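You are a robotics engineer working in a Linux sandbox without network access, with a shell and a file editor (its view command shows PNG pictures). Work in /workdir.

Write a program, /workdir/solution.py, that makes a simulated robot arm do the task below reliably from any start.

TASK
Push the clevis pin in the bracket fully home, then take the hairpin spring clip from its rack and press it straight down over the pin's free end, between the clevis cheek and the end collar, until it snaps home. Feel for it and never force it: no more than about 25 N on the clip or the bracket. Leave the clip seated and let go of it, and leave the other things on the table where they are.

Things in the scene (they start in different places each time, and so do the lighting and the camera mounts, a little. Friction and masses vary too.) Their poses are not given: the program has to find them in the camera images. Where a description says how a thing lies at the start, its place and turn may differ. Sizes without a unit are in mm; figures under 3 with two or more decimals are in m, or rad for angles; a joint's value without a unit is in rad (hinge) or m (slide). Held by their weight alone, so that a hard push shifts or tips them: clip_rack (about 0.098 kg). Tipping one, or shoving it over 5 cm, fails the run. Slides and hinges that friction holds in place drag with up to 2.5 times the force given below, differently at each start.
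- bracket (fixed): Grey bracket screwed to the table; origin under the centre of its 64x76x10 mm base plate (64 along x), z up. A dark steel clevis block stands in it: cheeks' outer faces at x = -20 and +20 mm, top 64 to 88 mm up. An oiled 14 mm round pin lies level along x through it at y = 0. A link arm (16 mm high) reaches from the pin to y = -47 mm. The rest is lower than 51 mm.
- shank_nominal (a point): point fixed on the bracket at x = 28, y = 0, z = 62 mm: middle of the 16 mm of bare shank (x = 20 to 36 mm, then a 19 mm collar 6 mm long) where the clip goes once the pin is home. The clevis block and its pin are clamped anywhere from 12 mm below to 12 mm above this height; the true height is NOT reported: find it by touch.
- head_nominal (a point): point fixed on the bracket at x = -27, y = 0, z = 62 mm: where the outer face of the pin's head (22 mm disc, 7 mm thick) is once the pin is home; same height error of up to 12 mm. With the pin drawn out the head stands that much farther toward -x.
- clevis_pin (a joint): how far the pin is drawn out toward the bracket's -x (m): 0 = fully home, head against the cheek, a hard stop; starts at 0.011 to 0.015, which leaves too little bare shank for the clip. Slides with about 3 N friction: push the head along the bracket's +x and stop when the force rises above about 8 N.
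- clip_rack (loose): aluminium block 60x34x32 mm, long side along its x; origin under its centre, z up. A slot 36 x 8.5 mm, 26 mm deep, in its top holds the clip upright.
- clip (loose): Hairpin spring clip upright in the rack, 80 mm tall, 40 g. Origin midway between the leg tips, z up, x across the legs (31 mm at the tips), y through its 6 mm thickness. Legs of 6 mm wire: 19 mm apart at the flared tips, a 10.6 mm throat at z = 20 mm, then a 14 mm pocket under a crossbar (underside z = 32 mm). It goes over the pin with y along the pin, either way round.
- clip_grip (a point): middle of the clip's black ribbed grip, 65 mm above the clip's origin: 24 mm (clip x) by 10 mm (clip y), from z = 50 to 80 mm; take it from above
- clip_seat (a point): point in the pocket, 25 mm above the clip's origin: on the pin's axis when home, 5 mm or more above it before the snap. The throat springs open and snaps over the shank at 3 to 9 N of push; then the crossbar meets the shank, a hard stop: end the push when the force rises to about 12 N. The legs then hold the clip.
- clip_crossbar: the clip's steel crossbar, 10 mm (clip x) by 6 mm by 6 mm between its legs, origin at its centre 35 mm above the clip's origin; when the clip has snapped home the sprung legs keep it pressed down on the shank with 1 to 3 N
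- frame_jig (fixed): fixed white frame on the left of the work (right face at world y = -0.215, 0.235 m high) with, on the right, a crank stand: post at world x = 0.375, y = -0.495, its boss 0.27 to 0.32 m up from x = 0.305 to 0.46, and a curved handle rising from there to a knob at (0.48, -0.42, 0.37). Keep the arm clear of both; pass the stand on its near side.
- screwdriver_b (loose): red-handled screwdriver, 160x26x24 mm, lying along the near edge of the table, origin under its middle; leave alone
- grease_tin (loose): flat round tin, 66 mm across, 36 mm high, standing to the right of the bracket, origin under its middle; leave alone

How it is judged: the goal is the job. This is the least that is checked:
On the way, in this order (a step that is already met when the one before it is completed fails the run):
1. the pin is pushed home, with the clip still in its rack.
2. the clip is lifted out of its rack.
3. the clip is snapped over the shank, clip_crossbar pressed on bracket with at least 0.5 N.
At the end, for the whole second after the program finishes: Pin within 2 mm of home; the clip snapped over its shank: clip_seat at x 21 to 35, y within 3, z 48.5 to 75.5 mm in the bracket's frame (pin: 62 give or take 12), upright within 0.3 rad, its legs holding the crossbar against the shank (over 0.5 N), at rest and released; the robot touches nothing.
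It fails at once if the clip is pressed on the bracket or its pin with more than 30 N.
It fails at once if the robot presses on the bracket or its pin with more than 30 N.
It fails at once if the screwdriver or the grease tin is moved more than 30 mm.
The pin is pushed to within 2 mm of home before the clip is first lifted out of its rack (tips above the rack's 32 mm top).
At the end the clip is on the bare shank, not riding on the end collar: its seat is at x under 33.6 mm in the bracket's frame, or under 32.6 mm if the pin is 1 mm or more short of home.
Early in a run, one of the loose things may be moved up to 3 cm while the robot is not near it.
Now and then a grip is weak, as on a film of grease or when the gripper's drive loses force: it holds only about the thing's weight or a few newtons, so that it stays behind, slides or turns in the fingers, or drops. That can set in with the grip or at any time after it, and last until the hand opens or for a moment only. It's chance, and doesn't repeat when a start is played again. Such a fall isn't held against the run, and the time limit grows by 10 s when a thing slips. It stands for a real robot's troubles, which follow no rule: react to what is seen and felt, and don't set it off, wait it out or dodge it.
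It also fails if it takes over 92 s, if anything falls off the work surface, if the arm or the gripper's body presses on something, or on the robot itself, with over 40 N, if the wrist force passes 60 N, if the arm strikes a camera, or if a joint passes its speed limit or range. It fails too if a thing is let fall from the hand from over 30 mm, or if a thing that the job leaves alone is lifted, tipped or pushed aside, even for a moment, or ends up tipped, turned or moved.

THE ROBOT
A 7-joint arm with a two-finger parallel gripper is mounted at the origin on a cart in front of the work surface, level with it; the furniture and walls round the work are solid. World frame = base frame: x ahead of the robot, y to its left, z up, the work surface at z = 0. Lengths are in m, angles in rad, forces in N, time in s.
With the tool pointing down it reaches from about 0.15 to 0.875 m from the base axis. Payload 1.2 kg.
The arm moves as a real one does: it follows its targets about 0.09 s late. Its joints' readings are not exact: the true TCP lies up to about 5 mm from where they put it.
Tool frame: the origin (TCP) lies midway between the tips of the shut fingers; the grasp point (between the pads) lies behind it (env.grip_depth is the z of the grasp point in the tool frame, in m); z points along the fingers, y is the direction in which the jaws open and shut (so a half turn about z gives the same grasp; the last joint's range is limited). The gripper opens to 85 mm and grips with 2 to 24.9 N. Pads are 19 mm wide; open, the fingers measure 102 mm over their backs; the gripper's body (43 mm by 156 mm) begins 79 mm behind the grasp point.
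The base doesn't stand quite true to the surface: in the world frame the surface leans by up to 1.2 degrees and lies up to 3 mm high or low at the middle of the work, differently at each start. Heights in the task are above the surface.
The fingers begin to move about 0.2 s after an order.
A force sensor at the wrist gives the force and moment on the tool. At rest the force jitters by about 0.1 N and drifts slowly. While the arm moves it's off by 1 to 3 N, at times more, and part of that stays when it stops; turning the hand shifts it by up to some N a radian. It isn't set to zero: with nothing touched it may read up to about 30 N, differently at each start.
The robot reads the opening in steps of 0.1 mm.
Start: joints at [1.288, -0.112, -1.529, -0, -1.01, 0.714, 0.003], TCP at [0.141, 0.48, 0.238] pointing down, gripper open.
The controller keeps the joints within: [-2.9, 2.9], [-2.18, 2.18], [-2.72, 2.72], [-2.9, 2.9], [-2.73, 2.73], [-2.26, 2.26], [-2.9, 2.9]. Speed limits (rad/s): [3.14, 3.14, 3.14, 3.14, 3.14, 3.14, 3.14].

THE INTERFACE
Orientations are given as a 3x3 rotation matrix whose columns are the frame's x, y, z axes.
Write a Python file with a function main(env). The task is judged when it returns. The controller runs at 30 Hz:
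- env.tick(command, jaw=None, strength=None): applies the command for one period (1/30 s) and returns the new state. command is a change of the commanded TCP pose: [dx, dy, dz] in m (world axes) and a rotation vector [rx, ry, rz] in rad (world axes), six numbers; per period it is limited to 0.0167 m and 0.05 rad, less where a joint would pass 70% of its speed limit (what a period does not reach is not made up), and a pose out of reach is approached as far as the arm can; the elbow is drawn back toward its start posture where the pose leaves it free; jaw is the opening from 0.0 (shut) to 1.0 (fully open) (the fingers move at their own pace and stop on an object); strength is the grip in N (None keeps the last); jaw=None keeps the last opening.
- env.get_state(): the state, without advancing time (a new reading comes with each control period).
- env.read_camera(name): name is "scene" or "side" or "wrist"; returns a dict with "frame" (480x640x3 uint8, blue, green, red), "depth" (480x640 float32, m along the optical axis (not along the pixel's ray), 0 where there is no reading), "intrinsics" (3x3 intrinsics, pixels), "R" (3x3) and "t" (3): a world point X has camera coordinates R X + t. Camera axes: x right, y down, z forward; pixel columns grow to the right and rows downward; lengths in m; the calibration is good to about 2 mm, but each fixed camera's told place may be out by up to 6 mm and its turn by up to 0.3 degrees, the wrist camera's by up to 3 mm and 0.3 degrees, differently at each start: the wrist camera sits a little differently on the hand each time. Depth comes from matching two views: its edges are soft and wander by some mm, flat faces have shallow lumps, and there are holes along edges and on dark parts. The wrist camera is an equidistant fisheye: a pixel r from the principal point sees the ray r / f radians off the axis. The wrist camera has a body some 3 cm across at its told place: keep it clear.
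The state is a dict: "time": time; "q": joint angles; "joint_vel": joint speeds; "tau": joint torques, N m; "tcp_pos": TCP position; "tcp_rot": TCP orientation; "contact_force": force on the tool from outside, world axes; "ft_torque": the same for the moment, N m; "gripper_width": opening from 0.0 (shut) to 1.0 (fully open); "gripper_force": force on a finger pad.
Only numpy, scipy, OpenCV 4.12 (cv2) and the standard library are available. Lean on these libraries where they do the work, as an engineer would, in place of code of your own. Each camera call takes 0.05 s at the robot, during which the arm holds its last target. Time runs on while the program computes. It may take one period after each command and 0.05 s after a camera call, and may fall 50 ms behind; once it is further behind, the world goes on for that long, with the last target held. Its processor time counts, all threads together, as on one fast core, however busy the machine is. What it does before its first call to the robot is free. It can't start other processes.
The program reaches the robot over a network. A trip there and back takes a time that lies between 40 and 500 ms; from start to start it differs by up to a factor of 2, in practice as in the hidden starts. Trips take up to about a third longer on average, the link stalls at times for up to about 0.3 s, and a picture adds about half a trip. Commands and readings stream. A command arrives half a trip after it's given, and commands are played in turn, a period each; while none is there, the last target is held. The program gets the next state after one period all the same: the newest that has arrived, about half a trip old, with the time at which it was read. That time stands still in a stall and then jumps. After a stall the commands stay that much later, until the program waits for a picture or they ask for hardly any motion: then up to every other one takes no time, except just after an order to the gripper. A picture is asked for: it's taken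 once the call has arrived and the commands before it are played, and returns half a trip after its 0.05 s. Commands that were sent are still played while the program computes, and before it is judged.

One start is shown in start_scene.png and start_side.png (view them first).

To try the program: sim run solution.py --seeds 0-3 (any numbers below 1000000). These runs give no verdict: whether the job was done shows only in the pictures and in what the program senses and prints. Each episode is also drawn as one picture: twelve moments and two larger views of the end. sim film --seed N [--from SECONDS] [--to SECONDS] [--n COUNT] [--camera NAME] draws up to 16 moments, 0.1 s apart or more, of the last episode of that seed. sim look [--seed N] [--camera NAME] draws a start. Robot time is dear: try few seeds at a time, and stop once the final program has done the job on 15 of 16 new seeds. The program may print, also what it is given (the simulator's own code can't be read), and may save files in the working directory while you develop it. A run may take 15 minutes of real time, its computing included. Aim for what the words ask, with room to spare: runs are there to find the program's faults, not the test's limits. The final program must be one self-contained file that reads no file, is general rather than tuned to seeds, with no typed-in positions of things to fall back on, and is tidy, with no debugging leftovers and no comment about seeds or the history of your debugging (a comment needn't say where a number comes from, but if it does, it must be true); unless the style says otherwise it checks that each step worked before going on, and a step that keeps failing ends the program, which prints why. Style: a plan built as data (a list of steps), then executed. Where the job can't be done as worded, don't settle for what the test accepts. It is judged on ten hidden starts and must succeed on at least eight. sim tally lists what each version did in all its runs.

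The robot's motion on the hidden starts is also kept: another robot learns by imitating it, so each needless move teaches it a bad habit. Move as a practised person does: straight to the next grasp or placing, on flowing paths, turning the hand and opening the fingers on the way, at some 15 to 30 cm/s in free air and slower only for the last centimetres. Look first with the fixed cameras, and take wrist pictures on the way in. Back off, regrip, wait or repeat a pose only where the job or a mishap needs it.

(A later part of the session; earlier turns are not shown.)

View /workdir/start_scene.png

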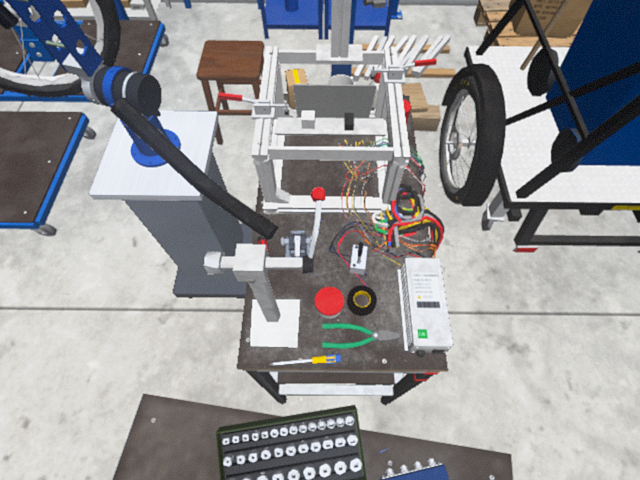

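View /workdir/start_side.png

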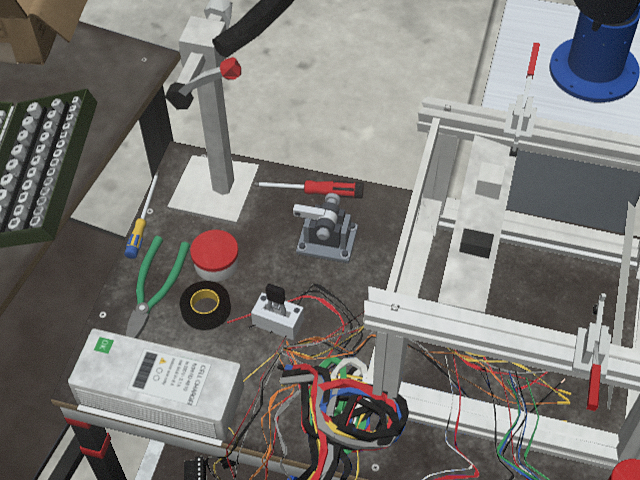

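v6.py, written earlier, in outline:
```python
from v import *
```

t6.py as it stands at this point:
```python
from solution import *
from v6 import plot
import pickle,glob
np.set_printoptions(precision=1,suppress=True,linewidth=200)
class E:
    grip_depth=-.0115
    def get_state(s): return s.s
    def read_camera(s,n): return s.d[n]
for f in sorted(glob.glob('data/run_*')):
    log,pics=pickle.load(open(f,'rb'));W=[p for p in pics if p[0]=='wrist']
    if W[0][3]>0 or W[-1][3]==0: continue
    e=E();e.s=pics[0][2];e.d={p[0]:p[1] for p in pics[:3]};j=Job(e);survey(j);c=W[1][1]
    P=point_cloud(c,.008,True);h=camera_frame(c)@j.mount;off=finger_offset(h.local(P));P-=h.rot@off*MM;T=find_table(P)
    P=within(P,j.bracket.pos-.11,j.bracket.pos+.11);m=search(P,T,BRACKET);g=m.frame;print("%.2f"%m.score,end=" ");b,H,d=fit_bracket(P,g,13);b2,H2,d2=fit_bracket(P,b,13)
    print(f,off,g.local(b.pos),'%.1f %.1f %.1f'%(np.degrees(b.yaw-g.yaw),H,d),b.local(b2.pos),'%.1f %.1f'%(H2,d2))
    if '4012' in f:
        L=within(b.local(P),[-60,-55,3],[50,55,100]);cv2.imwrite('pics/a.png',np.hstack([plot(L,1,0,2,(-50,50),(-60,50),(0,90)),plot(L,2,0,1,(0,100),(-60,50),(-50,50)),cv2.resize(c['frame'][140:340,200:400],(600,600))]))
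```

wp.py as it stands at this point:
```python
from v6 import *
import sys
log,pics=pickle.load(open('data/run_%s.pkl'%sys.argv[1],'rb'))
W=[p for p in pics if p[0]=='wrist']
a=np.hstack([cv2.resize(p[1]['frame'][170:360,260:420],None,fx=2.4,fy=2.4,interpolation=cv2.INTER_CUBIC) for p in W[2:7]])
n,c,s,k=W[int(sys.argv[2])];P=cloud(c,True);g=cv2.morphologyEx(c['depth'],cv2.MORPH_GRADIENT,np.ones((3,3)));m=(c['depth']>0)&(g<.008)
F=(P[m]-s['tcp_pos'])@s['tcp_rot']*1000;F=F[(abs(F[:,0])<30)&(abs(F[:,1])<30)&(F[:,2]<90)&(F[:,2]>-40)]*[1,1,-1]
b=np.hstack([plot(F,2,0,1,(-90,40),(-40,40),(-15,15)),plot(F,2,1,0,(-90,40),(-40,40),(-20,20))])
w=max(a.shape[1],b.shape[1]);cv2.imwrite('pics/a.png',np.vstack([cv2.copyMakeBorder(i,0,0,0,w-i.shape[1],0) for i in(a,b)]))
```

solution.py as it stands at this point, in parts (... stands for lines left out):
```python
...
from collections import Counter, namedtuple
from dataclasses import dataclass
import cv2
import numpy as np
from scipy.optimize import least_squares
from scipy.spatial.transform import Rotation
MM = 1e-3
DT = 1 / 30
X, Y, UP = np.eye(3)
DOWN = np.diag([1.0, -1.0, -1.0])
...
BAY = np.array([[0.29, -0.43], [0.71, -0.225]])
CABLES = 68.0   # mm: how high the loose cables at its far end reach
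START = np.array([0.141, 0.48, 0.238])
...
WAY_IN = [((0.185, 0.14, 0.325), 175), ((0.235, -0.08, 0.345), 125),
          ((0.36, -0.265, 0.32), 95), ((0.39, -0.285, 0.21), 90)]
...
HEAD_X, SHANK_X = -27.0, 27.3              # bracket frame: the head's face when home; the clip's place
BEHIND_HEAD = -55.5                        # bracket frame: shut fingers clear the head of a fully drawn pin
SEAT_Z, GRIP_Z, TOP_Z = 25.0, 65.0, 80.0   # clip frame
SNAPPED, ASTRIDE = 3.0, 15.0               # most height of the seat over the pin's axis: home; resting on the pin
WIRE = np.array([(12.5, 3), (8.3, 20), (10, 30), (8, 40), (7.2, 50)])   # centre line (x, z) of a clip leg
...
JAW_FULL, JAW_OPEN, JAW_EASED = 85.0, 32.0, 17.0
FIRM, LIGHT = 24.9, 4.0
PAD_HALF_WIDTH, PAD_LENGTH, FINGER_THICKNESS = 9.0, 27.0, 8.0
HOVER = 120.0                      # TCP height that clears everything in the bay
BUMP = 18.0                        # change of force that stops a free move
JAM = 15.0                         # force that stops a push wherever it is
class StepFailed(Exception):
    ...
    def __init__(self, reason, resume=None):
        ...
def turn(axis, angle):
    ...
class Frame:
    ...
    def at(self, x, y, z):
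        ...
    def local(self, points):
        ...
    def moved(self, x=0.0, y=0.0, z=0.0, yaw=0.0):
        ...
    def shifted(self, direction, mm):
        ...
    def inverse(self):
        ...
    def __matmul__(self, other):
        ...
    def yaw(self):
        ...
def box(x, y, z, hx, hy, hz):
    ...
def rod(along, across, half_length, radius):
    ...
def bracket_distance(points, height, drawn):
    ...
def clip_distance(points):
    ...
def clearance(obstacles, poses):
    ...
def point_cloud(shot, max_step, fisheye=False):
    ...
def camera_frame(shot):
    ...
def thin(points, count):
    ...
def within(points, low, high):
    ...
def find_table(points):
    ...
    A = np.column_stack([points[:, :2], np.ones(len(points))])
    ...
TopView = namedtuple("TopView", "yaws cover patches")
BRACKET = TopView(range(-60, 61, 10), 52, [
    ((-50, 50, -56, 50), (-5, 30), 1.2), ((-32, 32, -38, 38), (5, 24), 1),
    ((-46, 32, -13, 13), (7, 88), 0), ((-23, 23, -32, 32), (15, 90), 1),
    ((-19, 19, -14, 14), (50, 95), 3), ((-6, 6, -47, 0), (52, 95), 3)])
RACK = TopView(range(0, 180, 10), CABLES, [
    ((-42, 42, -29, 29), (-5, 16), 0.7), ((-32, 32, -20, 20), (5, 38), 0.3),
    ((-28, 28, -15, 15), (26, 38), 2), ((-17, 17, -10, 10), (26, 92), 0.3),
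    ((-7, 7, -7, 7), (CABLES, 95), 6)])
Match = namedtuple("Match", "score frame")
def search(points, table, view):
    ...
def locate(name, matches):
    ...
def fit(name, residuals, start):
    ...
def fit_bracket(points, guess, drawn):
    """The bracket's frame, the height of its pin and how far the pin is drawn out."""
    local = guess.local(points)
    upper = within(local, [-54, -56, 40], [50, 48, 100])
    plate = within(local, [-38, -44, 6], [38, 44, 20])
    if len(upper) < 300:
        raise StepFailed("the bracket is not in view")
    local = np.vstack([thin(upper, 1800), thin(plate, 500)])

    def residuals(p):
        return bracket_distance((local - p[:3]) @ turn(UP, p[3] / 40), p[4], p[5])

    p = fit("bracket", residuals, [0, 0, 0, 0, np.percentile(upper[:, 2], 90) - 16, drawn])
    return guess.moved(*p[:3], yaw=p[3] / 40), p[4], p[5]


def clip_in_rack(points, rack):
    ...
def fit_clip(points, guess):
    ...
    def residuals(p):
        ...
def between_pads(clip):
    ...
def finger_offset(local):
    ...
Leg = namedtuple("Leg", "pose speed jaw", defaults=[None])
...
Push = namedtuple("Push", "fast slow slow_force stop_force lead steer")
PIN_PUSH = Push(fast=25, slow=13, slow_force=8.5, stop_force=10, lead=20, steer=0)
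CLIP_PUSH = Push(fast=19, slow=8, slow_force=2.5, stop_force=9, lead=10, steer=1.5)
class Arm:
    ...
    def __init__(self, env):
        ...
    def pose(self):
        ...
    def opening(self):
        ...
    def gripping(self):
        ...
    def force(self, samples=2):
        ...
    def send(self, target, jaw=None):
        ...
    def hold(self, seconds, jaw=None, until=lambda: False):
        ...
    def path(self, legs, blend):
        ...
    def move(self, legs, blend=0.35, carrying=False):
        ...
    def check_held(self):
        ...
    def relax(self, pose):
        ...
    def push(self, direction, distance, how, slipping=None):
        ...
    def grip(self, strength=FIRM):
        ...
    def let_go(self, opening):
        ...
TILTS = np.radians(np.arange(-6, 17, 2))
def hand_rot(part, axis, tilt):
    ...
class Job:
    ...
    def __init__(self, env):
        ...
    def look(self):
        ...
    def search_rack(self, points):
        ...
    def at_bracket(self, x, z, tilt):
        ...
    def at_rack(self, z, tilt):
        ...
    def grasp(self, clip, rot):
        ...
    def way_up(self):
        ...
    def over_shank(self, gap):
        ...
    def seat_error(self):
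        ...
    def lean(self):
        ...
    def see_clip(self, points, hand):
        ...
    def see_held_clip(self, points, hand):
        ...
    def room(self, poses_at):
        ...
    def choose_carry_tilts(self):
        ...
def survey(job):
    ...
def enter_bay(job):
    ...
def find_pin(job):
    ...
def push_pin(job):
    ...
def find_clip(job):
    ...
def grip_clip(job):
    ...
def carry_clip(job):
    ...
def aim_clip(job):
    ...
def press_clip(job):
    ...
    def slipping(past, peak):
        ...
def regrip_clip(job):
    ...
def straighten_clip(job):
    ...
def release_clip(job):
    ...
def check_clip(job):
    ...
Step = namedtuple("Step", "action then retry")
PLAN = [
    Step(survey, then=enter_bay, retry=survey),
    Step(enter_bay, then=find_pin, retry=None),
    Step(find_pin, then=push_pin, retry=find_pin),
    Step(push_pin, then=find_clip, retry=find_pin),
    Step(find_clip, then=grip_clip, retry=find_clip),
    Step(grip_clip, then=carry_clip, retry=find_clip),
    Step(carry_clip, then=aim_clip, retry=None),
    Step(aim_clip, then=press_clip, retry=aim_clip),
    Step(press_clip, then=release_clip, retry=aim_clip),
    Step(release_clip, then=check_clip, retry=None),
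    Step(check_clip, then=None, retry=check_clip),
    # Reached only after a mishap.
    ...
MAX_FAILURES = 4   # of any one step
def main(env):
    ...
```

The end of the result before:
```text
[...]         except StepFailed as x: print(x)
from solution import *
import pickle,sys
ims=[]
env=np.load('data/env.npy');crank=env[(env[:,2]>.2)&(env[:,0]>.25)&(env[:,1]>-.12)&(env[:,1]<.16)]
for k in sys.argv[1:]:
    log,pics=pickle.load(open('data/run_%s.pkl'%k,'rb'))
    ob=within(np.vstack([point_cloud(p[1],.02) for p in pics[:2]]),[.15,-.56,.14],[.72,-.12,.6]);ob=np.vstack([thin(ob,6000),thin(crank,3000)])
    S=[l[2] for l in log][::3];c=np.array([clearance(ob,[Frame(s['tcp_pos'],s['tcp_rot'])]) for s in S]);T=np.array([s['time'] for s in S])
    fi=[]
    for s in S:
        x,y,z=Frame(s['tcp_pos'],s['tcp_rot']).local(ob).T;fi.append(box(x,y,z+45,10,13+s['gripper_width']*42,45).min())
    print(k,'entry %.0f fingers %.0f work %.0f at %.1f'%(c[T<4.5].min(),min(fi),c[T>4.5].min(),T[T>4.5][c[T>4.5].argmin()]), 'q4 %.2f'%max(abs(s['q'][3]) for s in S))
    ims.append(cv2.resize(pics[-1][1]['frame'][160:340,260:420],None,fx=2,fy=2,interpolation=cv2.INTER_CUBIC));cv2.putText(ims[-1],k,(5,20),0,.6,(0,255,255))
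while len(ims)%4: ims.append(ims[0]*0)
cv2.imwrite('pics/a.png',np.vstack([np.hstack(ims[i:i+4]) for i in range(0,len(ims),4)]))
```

```bash
cd /workdir && cat > t11.py <<'E'
import solution as S,pickle,sys,numpy as np
from solution import *
from v6 import plot
np.set_printoptions(precision=1,suppress=True,linewidth=200)
def fit(name,res,start):
    for scale in (3.0,.8):
        r=least_squares(res,start,loss="cauchy",f_scale=scale,max_nfev=20,xtol=1e-4,ftol=1e-3);start=r.x
    print('  ',name,'inl %.2f n %d'%(np.mean(abs(r.fun)<1.5),len(r.fun)),r.x);return r.x
S.fit=fit
class E:
    grip_depth=-.0115
    def get_state(s): return s.s
    def read_camera(s,n): return s.d[n]
ims=[]
for k in sys.argv[1:]:
    log,pics=pickle.load(open('data/run_%s.pkl'%k,'rb'));print(k)
    e=E();e.s=pics[0][2];e.d={p[0]:p[1] for p in pics[:3]};j=Job(e);survey(j);W=pics[3:]
    def look(p,off):
        h=camera_frame(p[1])@j.mount;j.arm.state=p[2];return point_cloud(p[1],.008,True)-h.rot@off*MM,h
    P,h=look(W[0],np.zeros(3));off=finger_offset(h.local(P));P,h=look(W[0],off);T=find_table(P)
    near=P[np.linalg.norm(j.bracket.local(P)[:,:2],axis=1)<85];m=search(near,T,BRACKET);print('   score',m.score,m.frame.pos*1e3)
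    j.bracket,j.pin_height,_=fit_bracket(near,m.frame,13)
    P,h=look(W[1],off);r=j.search_rack(P).frame;c=clip_in_rack(P,r);j.held=between_pads(j.grasp(c,h.rot).inverse()@c)
    P,h=look(W[2],off);x,y,z=(h@j.held).local(P).T
    j.bracket,j.pin_height,d=fit_bracket(P[box(x,y,z-40,20,5,50)>0],j.bracket,0);j.see_held_clip(P,h);print('   ',j.seat_error())
    L=within(j.bracket.local(P),[-60,-55,3],[70,55,130]);a=[plot(L,1,0,2,(-60,60),(-60,70),(0,90),4),plot(L,2,0,1,(0,120),(-60,70),(-50,50),4)]
    P,h=look(W[-1],off);j.clip=Frame(j.bracket.at(SHANK_X,0,j.pin_height-25),j.clip.rot);j.see_clip(P,h);print('   ',j.seat_error(),j.lean())
    L=within(j.bracket.local(P),[-60,-55,3],[70,55,130]);ims.append(np.hstack(a+[plot(L,2,0,1,(0,120),(-60,70),(-50,50),4)]))
cv2.imwrite('pics/a.png',np.vstack(ims))
E
python3 t11.py 10969 7160
```

View /workdir/pics/a.png

```text
10969
   score 0.68031687 [ 608.  -304.    -2.2]
   bracket inl 0.84 n 2757 [ 3.9  0.2  0.1 -3.1 62.4 15.4]
   bracket inl 0.81 n 3485 [-1.2 -0.6  0.5 -0.3 62.2  0.8]
   clip inl 0.99 n 795 [ 0.8 -0.1 -1. ]
    [ 0.4  2.1 45.7]
   clip inl 0.87 n 725 [-0.8  0.1  0. ]
    [ 3.2 -0.6  0.1] 0.0479670796215799
7160
   score 0.74136794 [ 598.9 -313.    -2.2]
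   bracket inl 0.92 n 2510 [ 3.8 -1.1 -0.  -5.  50.3 13.5]
   bracket inl 0.84 n 2548 [-0.8 -0.8  0.5 -0.  50.3 -1.7]
   clip inl 0.99 n 1074 [ 1.1 -0.2  0.4]
    [ 1.5  4.5 45.3]
   clip inl 0.99 n 792 [ 0.2 -0.2  1.2]
    [ 0.8 -0.9 -0.2] 0.03540412821000162
```

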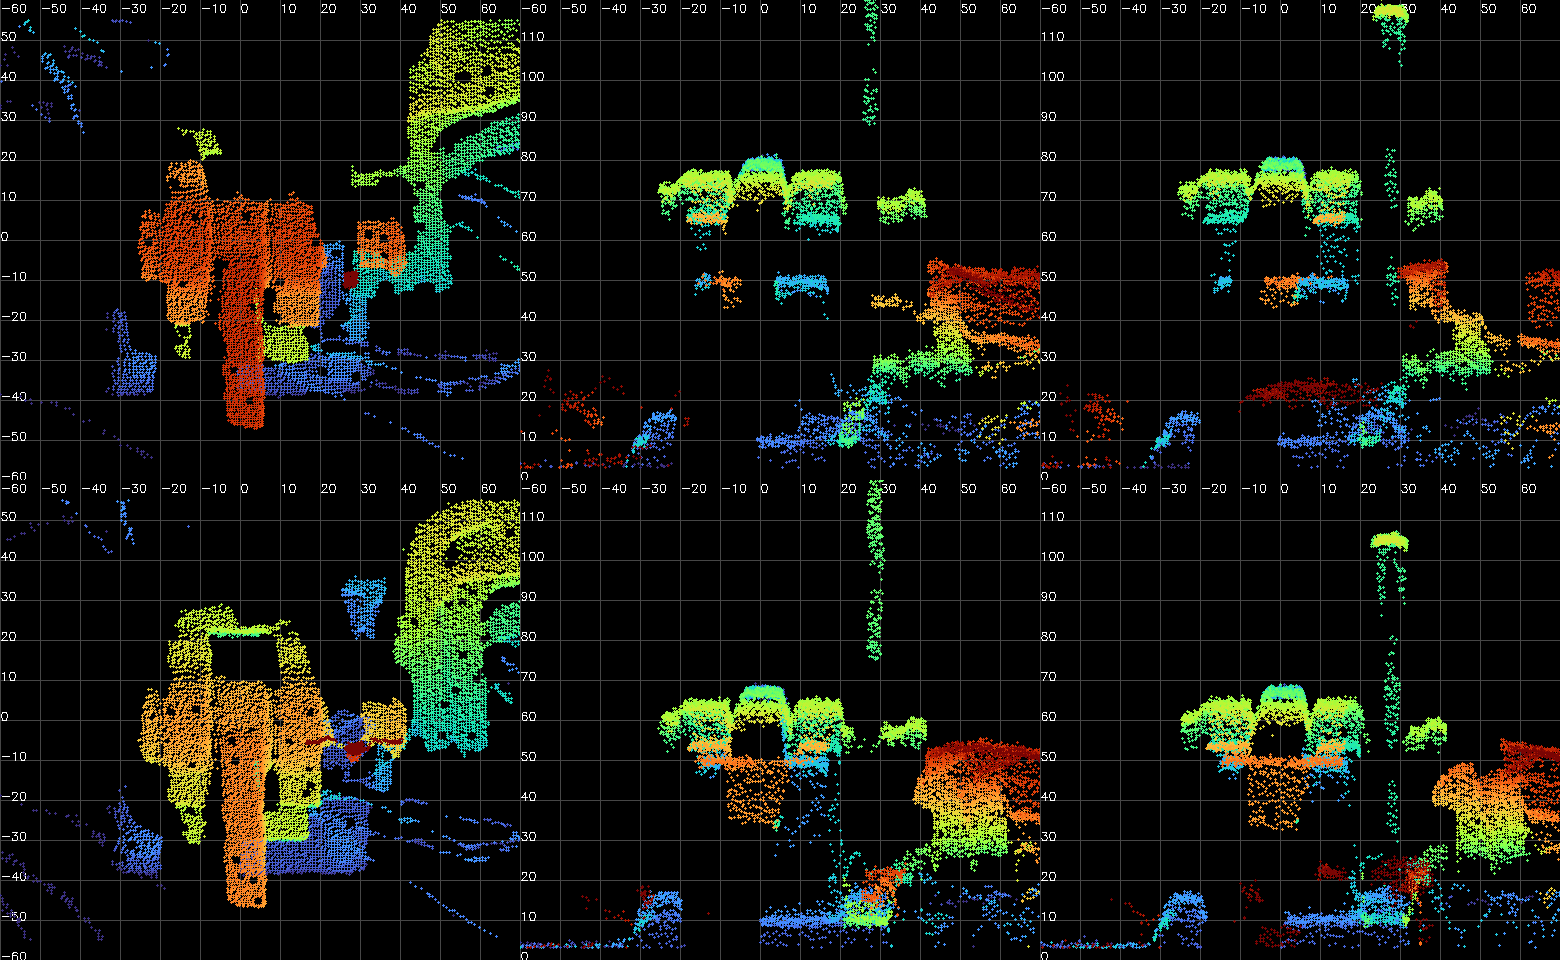

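```bash
cd /workdir && sed -i 's/upper = within(local, \[-54, -56, 40\], \[50, 48, 100\])/upper = within(local, [-54, -56, 40], [47, 38, 100])/' solution.py && python3 t11.py 10969 7160 4012 | grep -v score && python3 t6.py && awk 'length>120' solution.py
```

```text
10969
   bracket inl 0.87 n 2651 [ 3.8  0.2  0.1 -3.  62.5 15.4]
   bracket inl 0.84 n 3369 [-1.1 -0.6  0.6 -0.3 62.2  0.9]
   clip inl 0.99 n 795 [ 0.8 -0.1 -1. ]
    [ 0.4  2.1 45.7]
   clip inl 0.87 n 724 [-0.7  0.1  0. ]
    [ 3.1 -0.6  0.1] 0.04772485268799753
7160
   bracket inl 0.94 n 2462 [ 3.8 -1.1 -0.  -5.1 50.3 14.5]
   bracket inl 0.88 n 2441 [-0.8 -0.8  0.6 -0.1 50.3 -1.3]
   clip inl 0.99 n 1074 [ 1.1 -0.2  0.4]
    [ 1.4  4.6 45.3]
   clip inl 0.99 n 792 [ 0.2 -0.2  1.2]
    [ 0.7 -0.8 -0.2] 0.035404032735732886
4012
   bracket inl 0.97 n 2590 [-4.8 -0.4  0.   7.5 72.2 14.3]
0.68 data/run_10969.pkl [1.9 0.7 1.5] [3.8 0.2 0.1] -4.3 62.5 15.4 [-0. -0. -0.] 62.5 15.3
0.74 data/run_11110.pkl [ 1.5  0.1 -0.6] [-3.4  0.5  0.1] 4.4 72.8 14.7 [-0. -0.  0.] 72.7 14.7
0.77 data/run_12916.pkl [ 2.8  0.2 -0.1] [-4.9 -1.2 -0.1] 8.8 51.1 11.7 [ 0. -0.  0.] 51.1 11.9
0.75 data/run_1631.pkl [ 0.3  0.6 -2. ] [-5.   2.4 -0. ] 8.1 55.8 14.9 [ 0. -0.  0.] 55.8 15.0
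0.74 data/run_266.pkl [ 1.3  2.  -1.5] [-2.9  3.1  0. ] 6.7 63.0 13.2 [-0.  0. -0.] 63.0 13.2
0.75 data/run_3935.pkl [-1.2  0.2  0.6] [-3.1 -1.   0.2] 5.5 70.8 11.5 [-0.  0. -0.] 70.8 11.6
0.72 data/run_4012.pkl [ 0.1  1.1 -0. ] [-4.8 -0.4  0. ] 10.8 72.2 14.3 [-0. -0.  0.] 72.2 14.3
0.71 data/run_4607.pkl [ 0.8  1.8 -1.2] [-3.1  0.5  0.1] 4.2 72.6 14.7 [ 0. -0. -0.] 72.6 14.7
0.76 data/run_5430.pkl [2.1 3.  0.4] [-1.8 -0.8  0. ] 2.0 62.0 12.0 [ 0. -0. -0.] 62.1 12.2
0.74 data/run_5959.pkl [2.4 0.9 0.9] [-1.7 -1.   0.2] 4.7 66.2 13.8 [-0.   0.  -0.1] 66.2 13.7
0.76 data/run_6463.pkl [-0.6  1.7 -3.3] [-1.7 -0.9  0. ] 5.1 59.3 12.4 [-0.  0. -0.] 59.3 12.4
0.74 data/run_7160.pkl [-0.5 -1.6 -1.7] [ 3.8 -1.1 -0. ] -7.3 50.3 14.5 [0.1 0.  0. ] 50.3 13.2
0.71 data/run_8670.pkl [ 0.6 -0.3 -1.9] [-1.6  1.7 -0. ] 6.4 69.4 13.3 [ 0. -0.  0.] 69.4 13.3
0.79 data/run_8808.pkl [ 0.6 -0.3 -2.7] [-2.4  0.4  0.1] 4.6 53.1 13.6 [-0.  0. -0.] 53.1 13.6
    votes = [np.float32(np.isfinite(height) * np.select([height < lo, height < hi, height < view.cover], [-1, 1, 0], -1))
Traceback (most recent call last):
  File "/workdir/t11.py", line 23, in <module>
    P,h=look(W[1],off);r=j.search_rack(P).frame;c=clip_in_rack(P,r);j.held=between_pads(j.grasp(c,h.rot).inverse()@c)
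                                                  ~~~~~~~~~~~~^^^^^
  File "/workdir/solution.py", line 271, in clip_in_rack
    raise StepFailed("the clip is not in its rack")
solution.StepFailed: the clip is not in its rack
```

```bash
cd /workdir && python3 - <<'E'
s=open('solution.py').read()
s=s.replace('''    votes = [np.float32(np.isfinite(height) * np.select([height < lo, height < hi, height < view.cover], [-1, 1, 0], -1))
''','''    seen = np.isfinite(height)
    votes = [np.float32(seen * np.select([height < lo, height < hi, height < view.cover], [-1, 1, 0], -1))
''')
open('solution.py','w').write(s)
E
md5sum solution.py; sim run solution.py --seeds 215; sim run solution.py --seeds 500-507
```

```text
4e586be2cbb17e5eea9dc2d3defb7359  solution.py
seed 215: ran (21.67 s, 0.25 s of it while the program computed)
  peaks (forces smoothed over 0.04 s; joint_speed as a share of its limit): {'wrist_N': 13.36, 'joint_speed': 0.42}
  printed:
    The pin is home and the clip is seated: its seat is seen at x = 29.8 mm, 0.7 mm off the pin's axis, leaning 0.06 rad.
seed 215 drawn, picture: /workdir/pics/film_103_215.png
1 run
seed 500: ran (21.35 s, 0.29 s of it while the program computed)
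  peaks (forces smoothed over 0.04 s; joint_speed as a share of its limit): {'wrist_N': 13.98, 'joint_speed': 0.42}
  printed:
    The pin is home and the clip is seated: its seat is seen at x = 29.0 mm, 0.9 mm off the pin's axis, leaning 0.03 rad.
seed 501: ran (20.47 s, 0.28 s of it while the program computed)
  peaks (forces smoothed over 0.04 s; joint_speed as a share of its limit): {'wrist_N': 11.77, 'joint_speed': 0.42}
  printed:
    The pin is home and the clip is seated: its seat is seen at x = 27.5 mm, 0.9 mm off the pin's axis, leaning 0.02 rad.
seed 502: ran (20.62 s, 0.28 s of it while the program computed)
  peaks (forces smoothed over 0.04 s; joint_speed as a share of its limit): {'wrist_N': 14.47, 'joint_speed': 0.42}
  printed:
    The pin is home and the clip is seated: its seat is seen at x = 26.3 mm, 0.6 mm off the pin's axis, leaning 0.07 rad.
seed 503: ran (20.33 s, 0.3 s of it while the program computed)
  peaks (forces smoothed over 0.04 s; joint_speed as a share of its limit): {'wrist_N': 13.02, 'joint_speed': 0.42}
  printed:
    The pin is home and the clip is seated: its seat is seen at x = 29.0 mm, 0.6 mm off the pin's axis, leaning 0.01 rad.
seed 504: ran (19.55 s, 0.25 s of it while the program computed)
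  peaks (forces smoothed over 0.04 s; joint_speed as a share of its limit): {'wrist_N': 12.74, 'joint_speed': 0.42}
  printed:
    The pin is home and the clip is seated: its seat is seen at x = 29.9 mm, 0.7 mm off the pin's axis, leaning 0.02 rad.
seed 505: ran (20.08 s, 0.39 s of it while the program computed)
  peaks (forces smoothed over 0.04 s; joint_speed as a share of its limit): {'wrist_N': 12.96, 'joint_speed': 0.42}
  printed:
    The pin is home and the clip is seated: its seat is seen at x = 28.0 mm, 0.1 mm off the pin's axis, leaning 0.01 rad.
seed 506: ran (20.65 s, 0.38 s of it while the program computed)
  peaks (forces smoothed over 0.04 s; joint_speed as a share of its limit): {'wrist_N': 15.39, 'joint_speed': 0.42}
  printed:
    The pin is home and the clip is seated: its seat is seen at x = 27.2 mm, 1.2 mm off the pin's axis, leaning 0.02 rad.
seed 507: ran (20.26 s, 0.32 s of it while the program computed)
  peaks (forces smoothed over 0.04 s; joint_speed as a share of its limit): {'wrist_N': 13.73, 'joint_speed': 0.42}
  printed:
    The pin is home and the clip is seated: its seat is seen at x = 30.5 mm, 0.8 mm off the pin's axis, leaning 0.01 rad.
seed 500 drawn, picture: /workdir/pics/film_111_500.png
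seed 501 drawn, picture: /workdir/pics/film_111_501.png
seed 502 drawn, picture: /workdir/pics/film_111_502.png
seed 503 drawn, picture: /workdir/pics/film_111_503.png
seed 504 drawn, picture: /workdir/pics/film_111_504.png
seed 505 drawn, picture: /workdir/pics/film_111_505.png
seed 506 drawn, picture: /workdir/pics/film_111_506.png
seed 507 drawn, picture: /workdir/pics/film_111_507.png
8 run
```

```bash
cd /workdir && sim run solution.py --seeds 508-515 | grep -v drawn; python3 - <<'E'
import cv2,glob,numpy as np
for name,r in(('a',range(500,508)),('b',range(508,516))):
    ims=[]
    for s in r:
        im=cv2.imread(sorted(glob.glob('pics/film_*_%d.png'%s))[-1]);w=im[675:1125,:600]
        c=cv2.resize(w[110:330,170:490],None,fx=1.4,fy=1.4,interpolation=cv2.INTER_CUBIC);d=cv2.resize(im[675+130:675+400,720:1110],(448,308))
        c=np.vstack([c,d]);cv2.putText(c,str(s),(5,20),0,.7,(0,255,255),2);ims.append(c)
    cv2.imwrite('pics/%s.png'%name,np.vstack([np.hstack(ims[:4]),np.hstack(ims[4:])]))
E
```

View /workdir/pics/a.png

View /workdir/pics/b.png

```text
seed 508: ran (21.07 s, 0.3 s of it while the program computed)
  peaks (forces smoothed over 0.04 s; joint_speed as a share of its limit): {'wrist_N': 13.96, 'joint_speed': 0.42}
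  printed:
    The pin is home and the clip is seated: its seat is seen at x = 29.6 mm, 0.3 mm off the pin's axis, leaning 0.02 rad.
seed 509: ran (21.23 s, 0.3 s of it while the program computed)
  peaks (forces smoothed over 0.04 s; joint_speed as a share of its limit): {'wrist_N': 13.99, 'joint_speed': 0.42}
  printed:
    The pin is home and the clip is seated: its seat is seen at x = 29.0 mm, 0.7 mm off the pin's axis, leaning 0.01 rad.
seed 510: ran (21.77 s, 0.29 s of it while the program computed)
  peaks (forces smoothed over 0.04 s; joint_speed as a share of its limit): {'wrist_N': 14.24, 'joint_speed': 0.42}
  printed:
    The pin is home and the clip is seated: its seat is seen at x = 28.0 mm, 1.1 mm off the pin's axis, leaning 0.01 rad.
seed 511: ran (21.86 s, 0.3 s of it while the program computed)
  peaks (forces smoothed over 0.04 s; joint_speed as a share of its limit): {'wrist_N': 13.17, 'joint_speed': 0.42}
  printed:
    The pin is home and the clip is seated: its seat is seen at x = 28.5 mm, 0.7 mm off the pin's axis, leaning 0.02 rad.
seed 512: ran (19.39 s, 0.29 s of it while the program computed)
  peaks (forces smoothed over 0.04 s; joint_speed as a share of its limit): {'wrist_N': 12.58, 'joint_speed': 0.42}
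  printed:
    The pin is home and the clip is seated: its seat is seen at x = 27.7 mm, 0.5 mm off the pin's axis, leaning 0.01 rad.
seed 513: ran (23.74 s, 0.33 s of it while the program computed)
  peaks (forces smoothed over 0.04 s; joint_speed as a share of its limit): {'wrist_N': 13.29, 'joint_speed': 0.42}
  printed:
    press_clip failed at 17.3 s: the clip slid in the fingers instead of snapping
    The pin is home and the clip is seated: its seat is seen at x = 28.4 mm, 0.4 mm off the pin's axis, leaning 0.03 rad.
seed 514: ran (21.23 s, 0.3 s of it while the program computed)
  peaks (forces smoothed over 0.04 s; joint_speed as a share of its limit): {'wrist_N': 13.7, 'joint_speed': 0.42}
  printed:
    The pin is home and the clip is seated: its seat is seen at x = 28.8 mm, 0.6 mm off the pin's axis, leaning 0.01 rad.
seed 515: ran (19.74 s, 0.31 s of it while the program computed)
  peaks (forces smoothed over 0.04 s; joint_speed as a share of its limit): {'wrist_N': 13.36, 'joint_speed': 0.42}
  printed:
    The pin is home and the clip is seated: its seat is seen at x = 30.4 mm, 0.8 mm off the pin's axis, leaning 0.02 rad.
8 run
```

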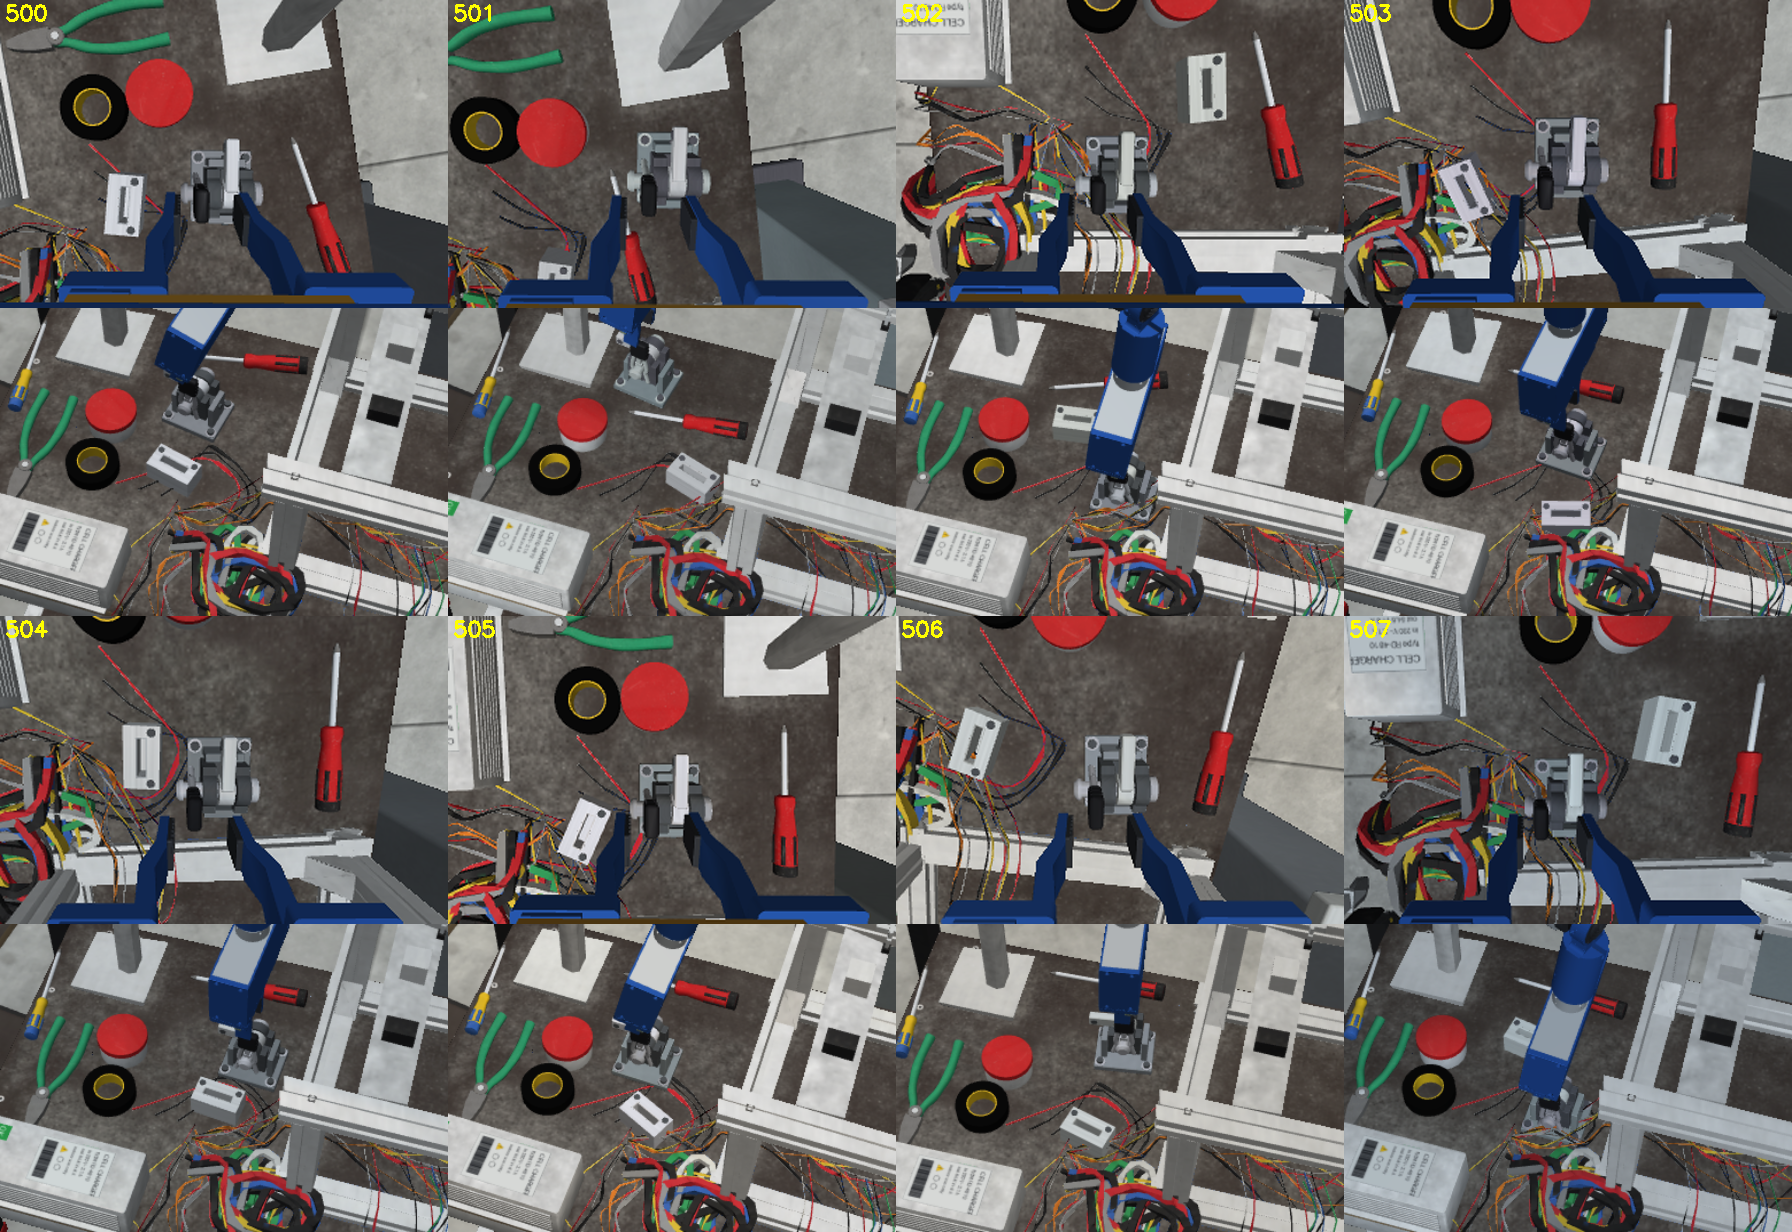

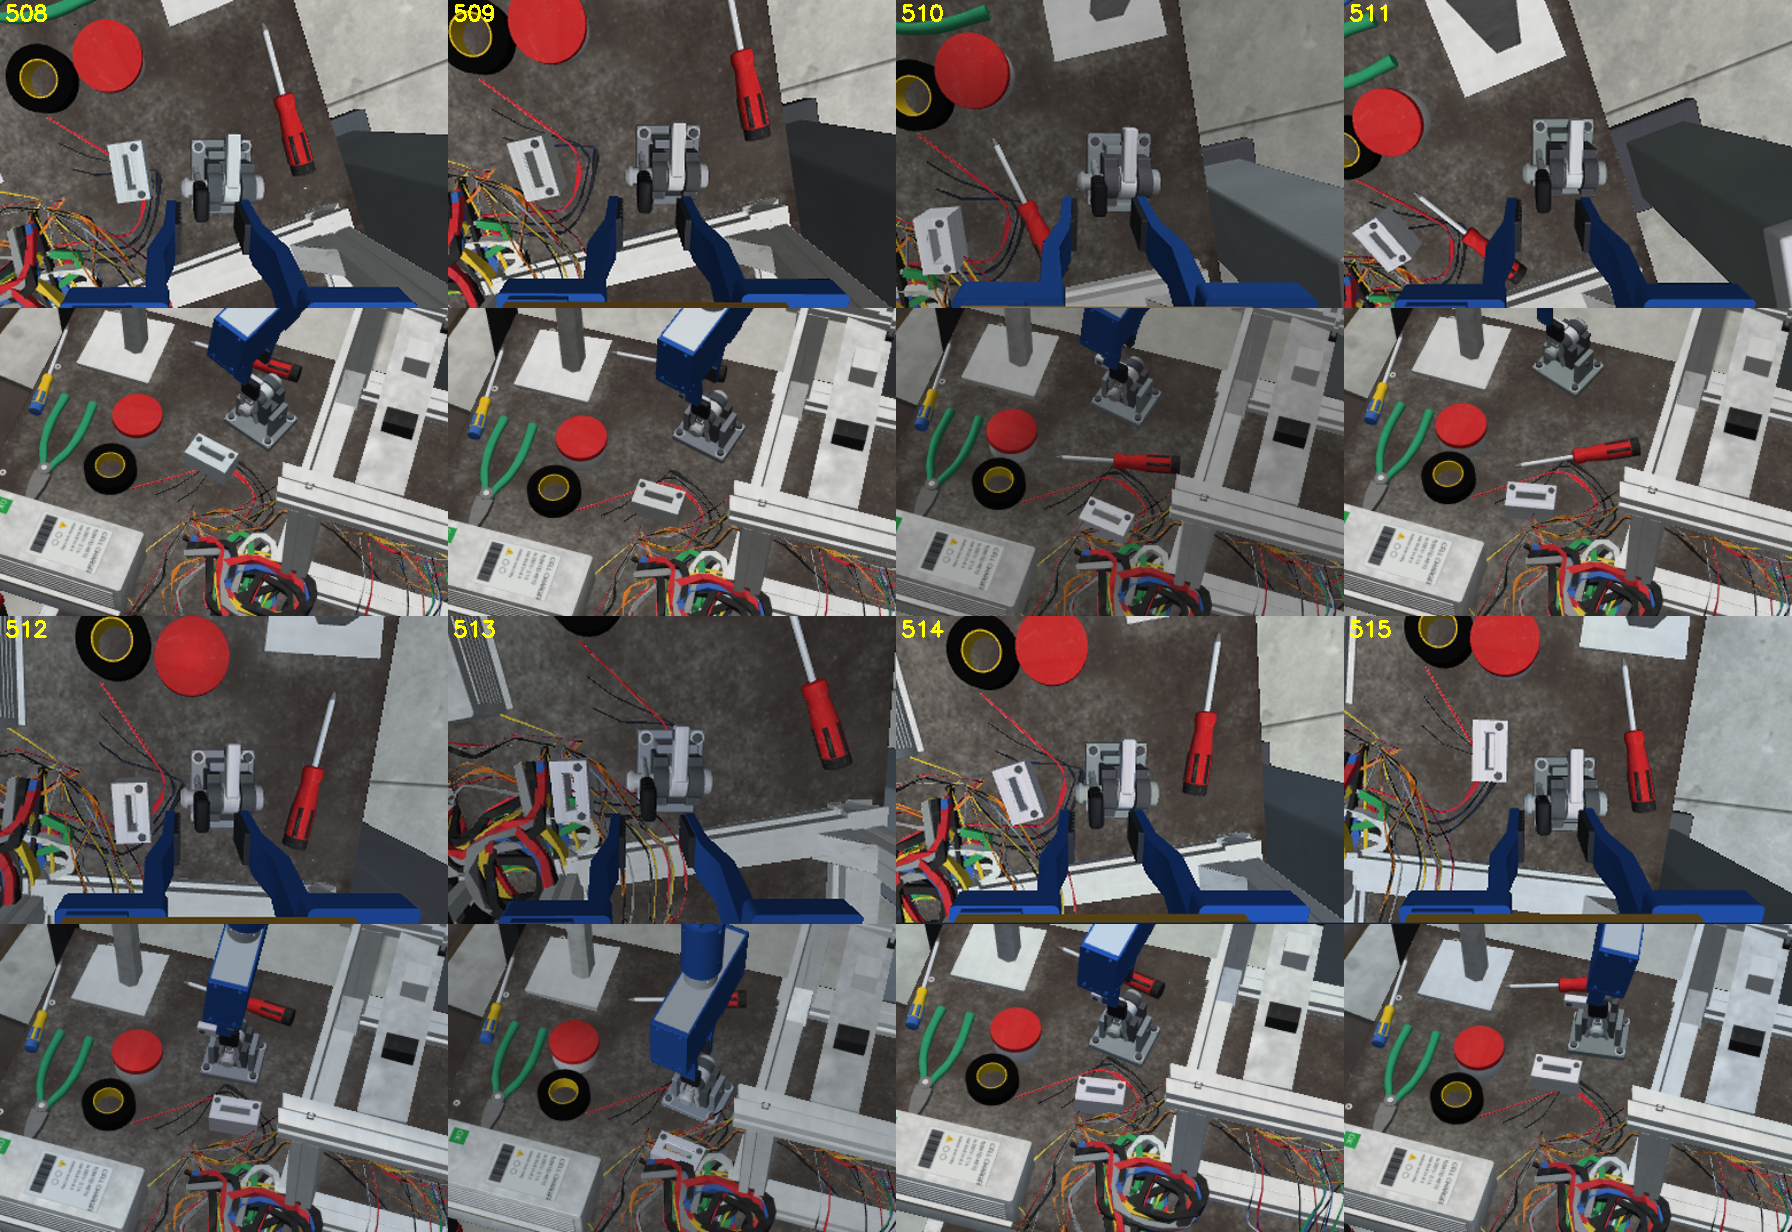

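```bash
cd /workdir && md5sum solution.py; awk 'length>120' solution.py; grep -niE 'seed|dbg|debug|pickle|open\(' solution.py; grep -n 'print(' solution.py; sim tally | tail -25
```

```text
4e586be2cbb17e5eea9dc2d3defb7359  solution.py
630:        print(f"The clip has moved {slid:.0f} mm in the fingers; allowing for it.")
737:            print(f"{action.__name__} failed at {job.arm.state['time']:.1f} s: {failure}")
741:                print(f"Giving up: {failure}.")
744:    print(f"The pin is home and the clip is seated: its seat is seen at x = {x:.1f} mm, "
versions 1-10: 37 runs
version 11, dev.py: 4 runs, on seeds 8,10-12; peak wrist force 19 N, highest fall 58 mm, largest shift of a thing to be left alone 1 mm
version 12, dev.py: 4 runs, on seeds 5,8,10-11; peak wrist force 19 N, highest fall 17 mm, largest shift of a thing to be left alone 1 mm
version 13, solution.py: 8 runs, on seeds 100-107; peak wrist force 16 N, highest fall 0 mm, largest shift of a thing to be left alone 1 mm
version 14, dev.py: 2 runs, on seeds 105-106; peak wrist force 13 N, highest fall 0 mm, largest shift of a thing to be left alone 1 mm
version 15, cap.py: 24 runs, on seeds 200-223; peak wrist force 0 N, highest fall 0 mm, largest shift of a thing to be left alone 1 mm
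version 16, dev.py: 4 runs, on seeds 105-106,215,223; peak wrist force 36 N, highest fall 0 mm, largest shift of a thing to be left alone 1 mm
version 17, solution.py: 8 runs, on seeds 300-307; peak wrist force 15 N, highest fall 0 mm, largest shift of a thing to be left alone 1 mm
version 18, dev.py: 1 runs, on seeds 306; peak wrist force 14 N, highest fall 0 mm, largest shift of a thing to be left alone 1 mm
version 19, solution.py: 8 runs, on seeds 400-407; peak wrist force 15 N, highest fall 0 mm, largest shift of a thing to be left alone 1 mm
version 20, dev.py: 1 runs, on seeds 402; peak wrist force 1 N, highest fall 0 mm, largest shift of a thing to be left alone 1 mm
version 21, dev.py: 1 runs, on seeds 402; peak wrist force 14 N, highest fall 0 mm, largest shift of a thing to be left alone 1 mm
version 22, solution.py as it stands: 17 runs, on seeds 215,500-515; peak wrist force 15 N, highest fall 0 mm, largest shift of a thing to be left alone 1 mm
```

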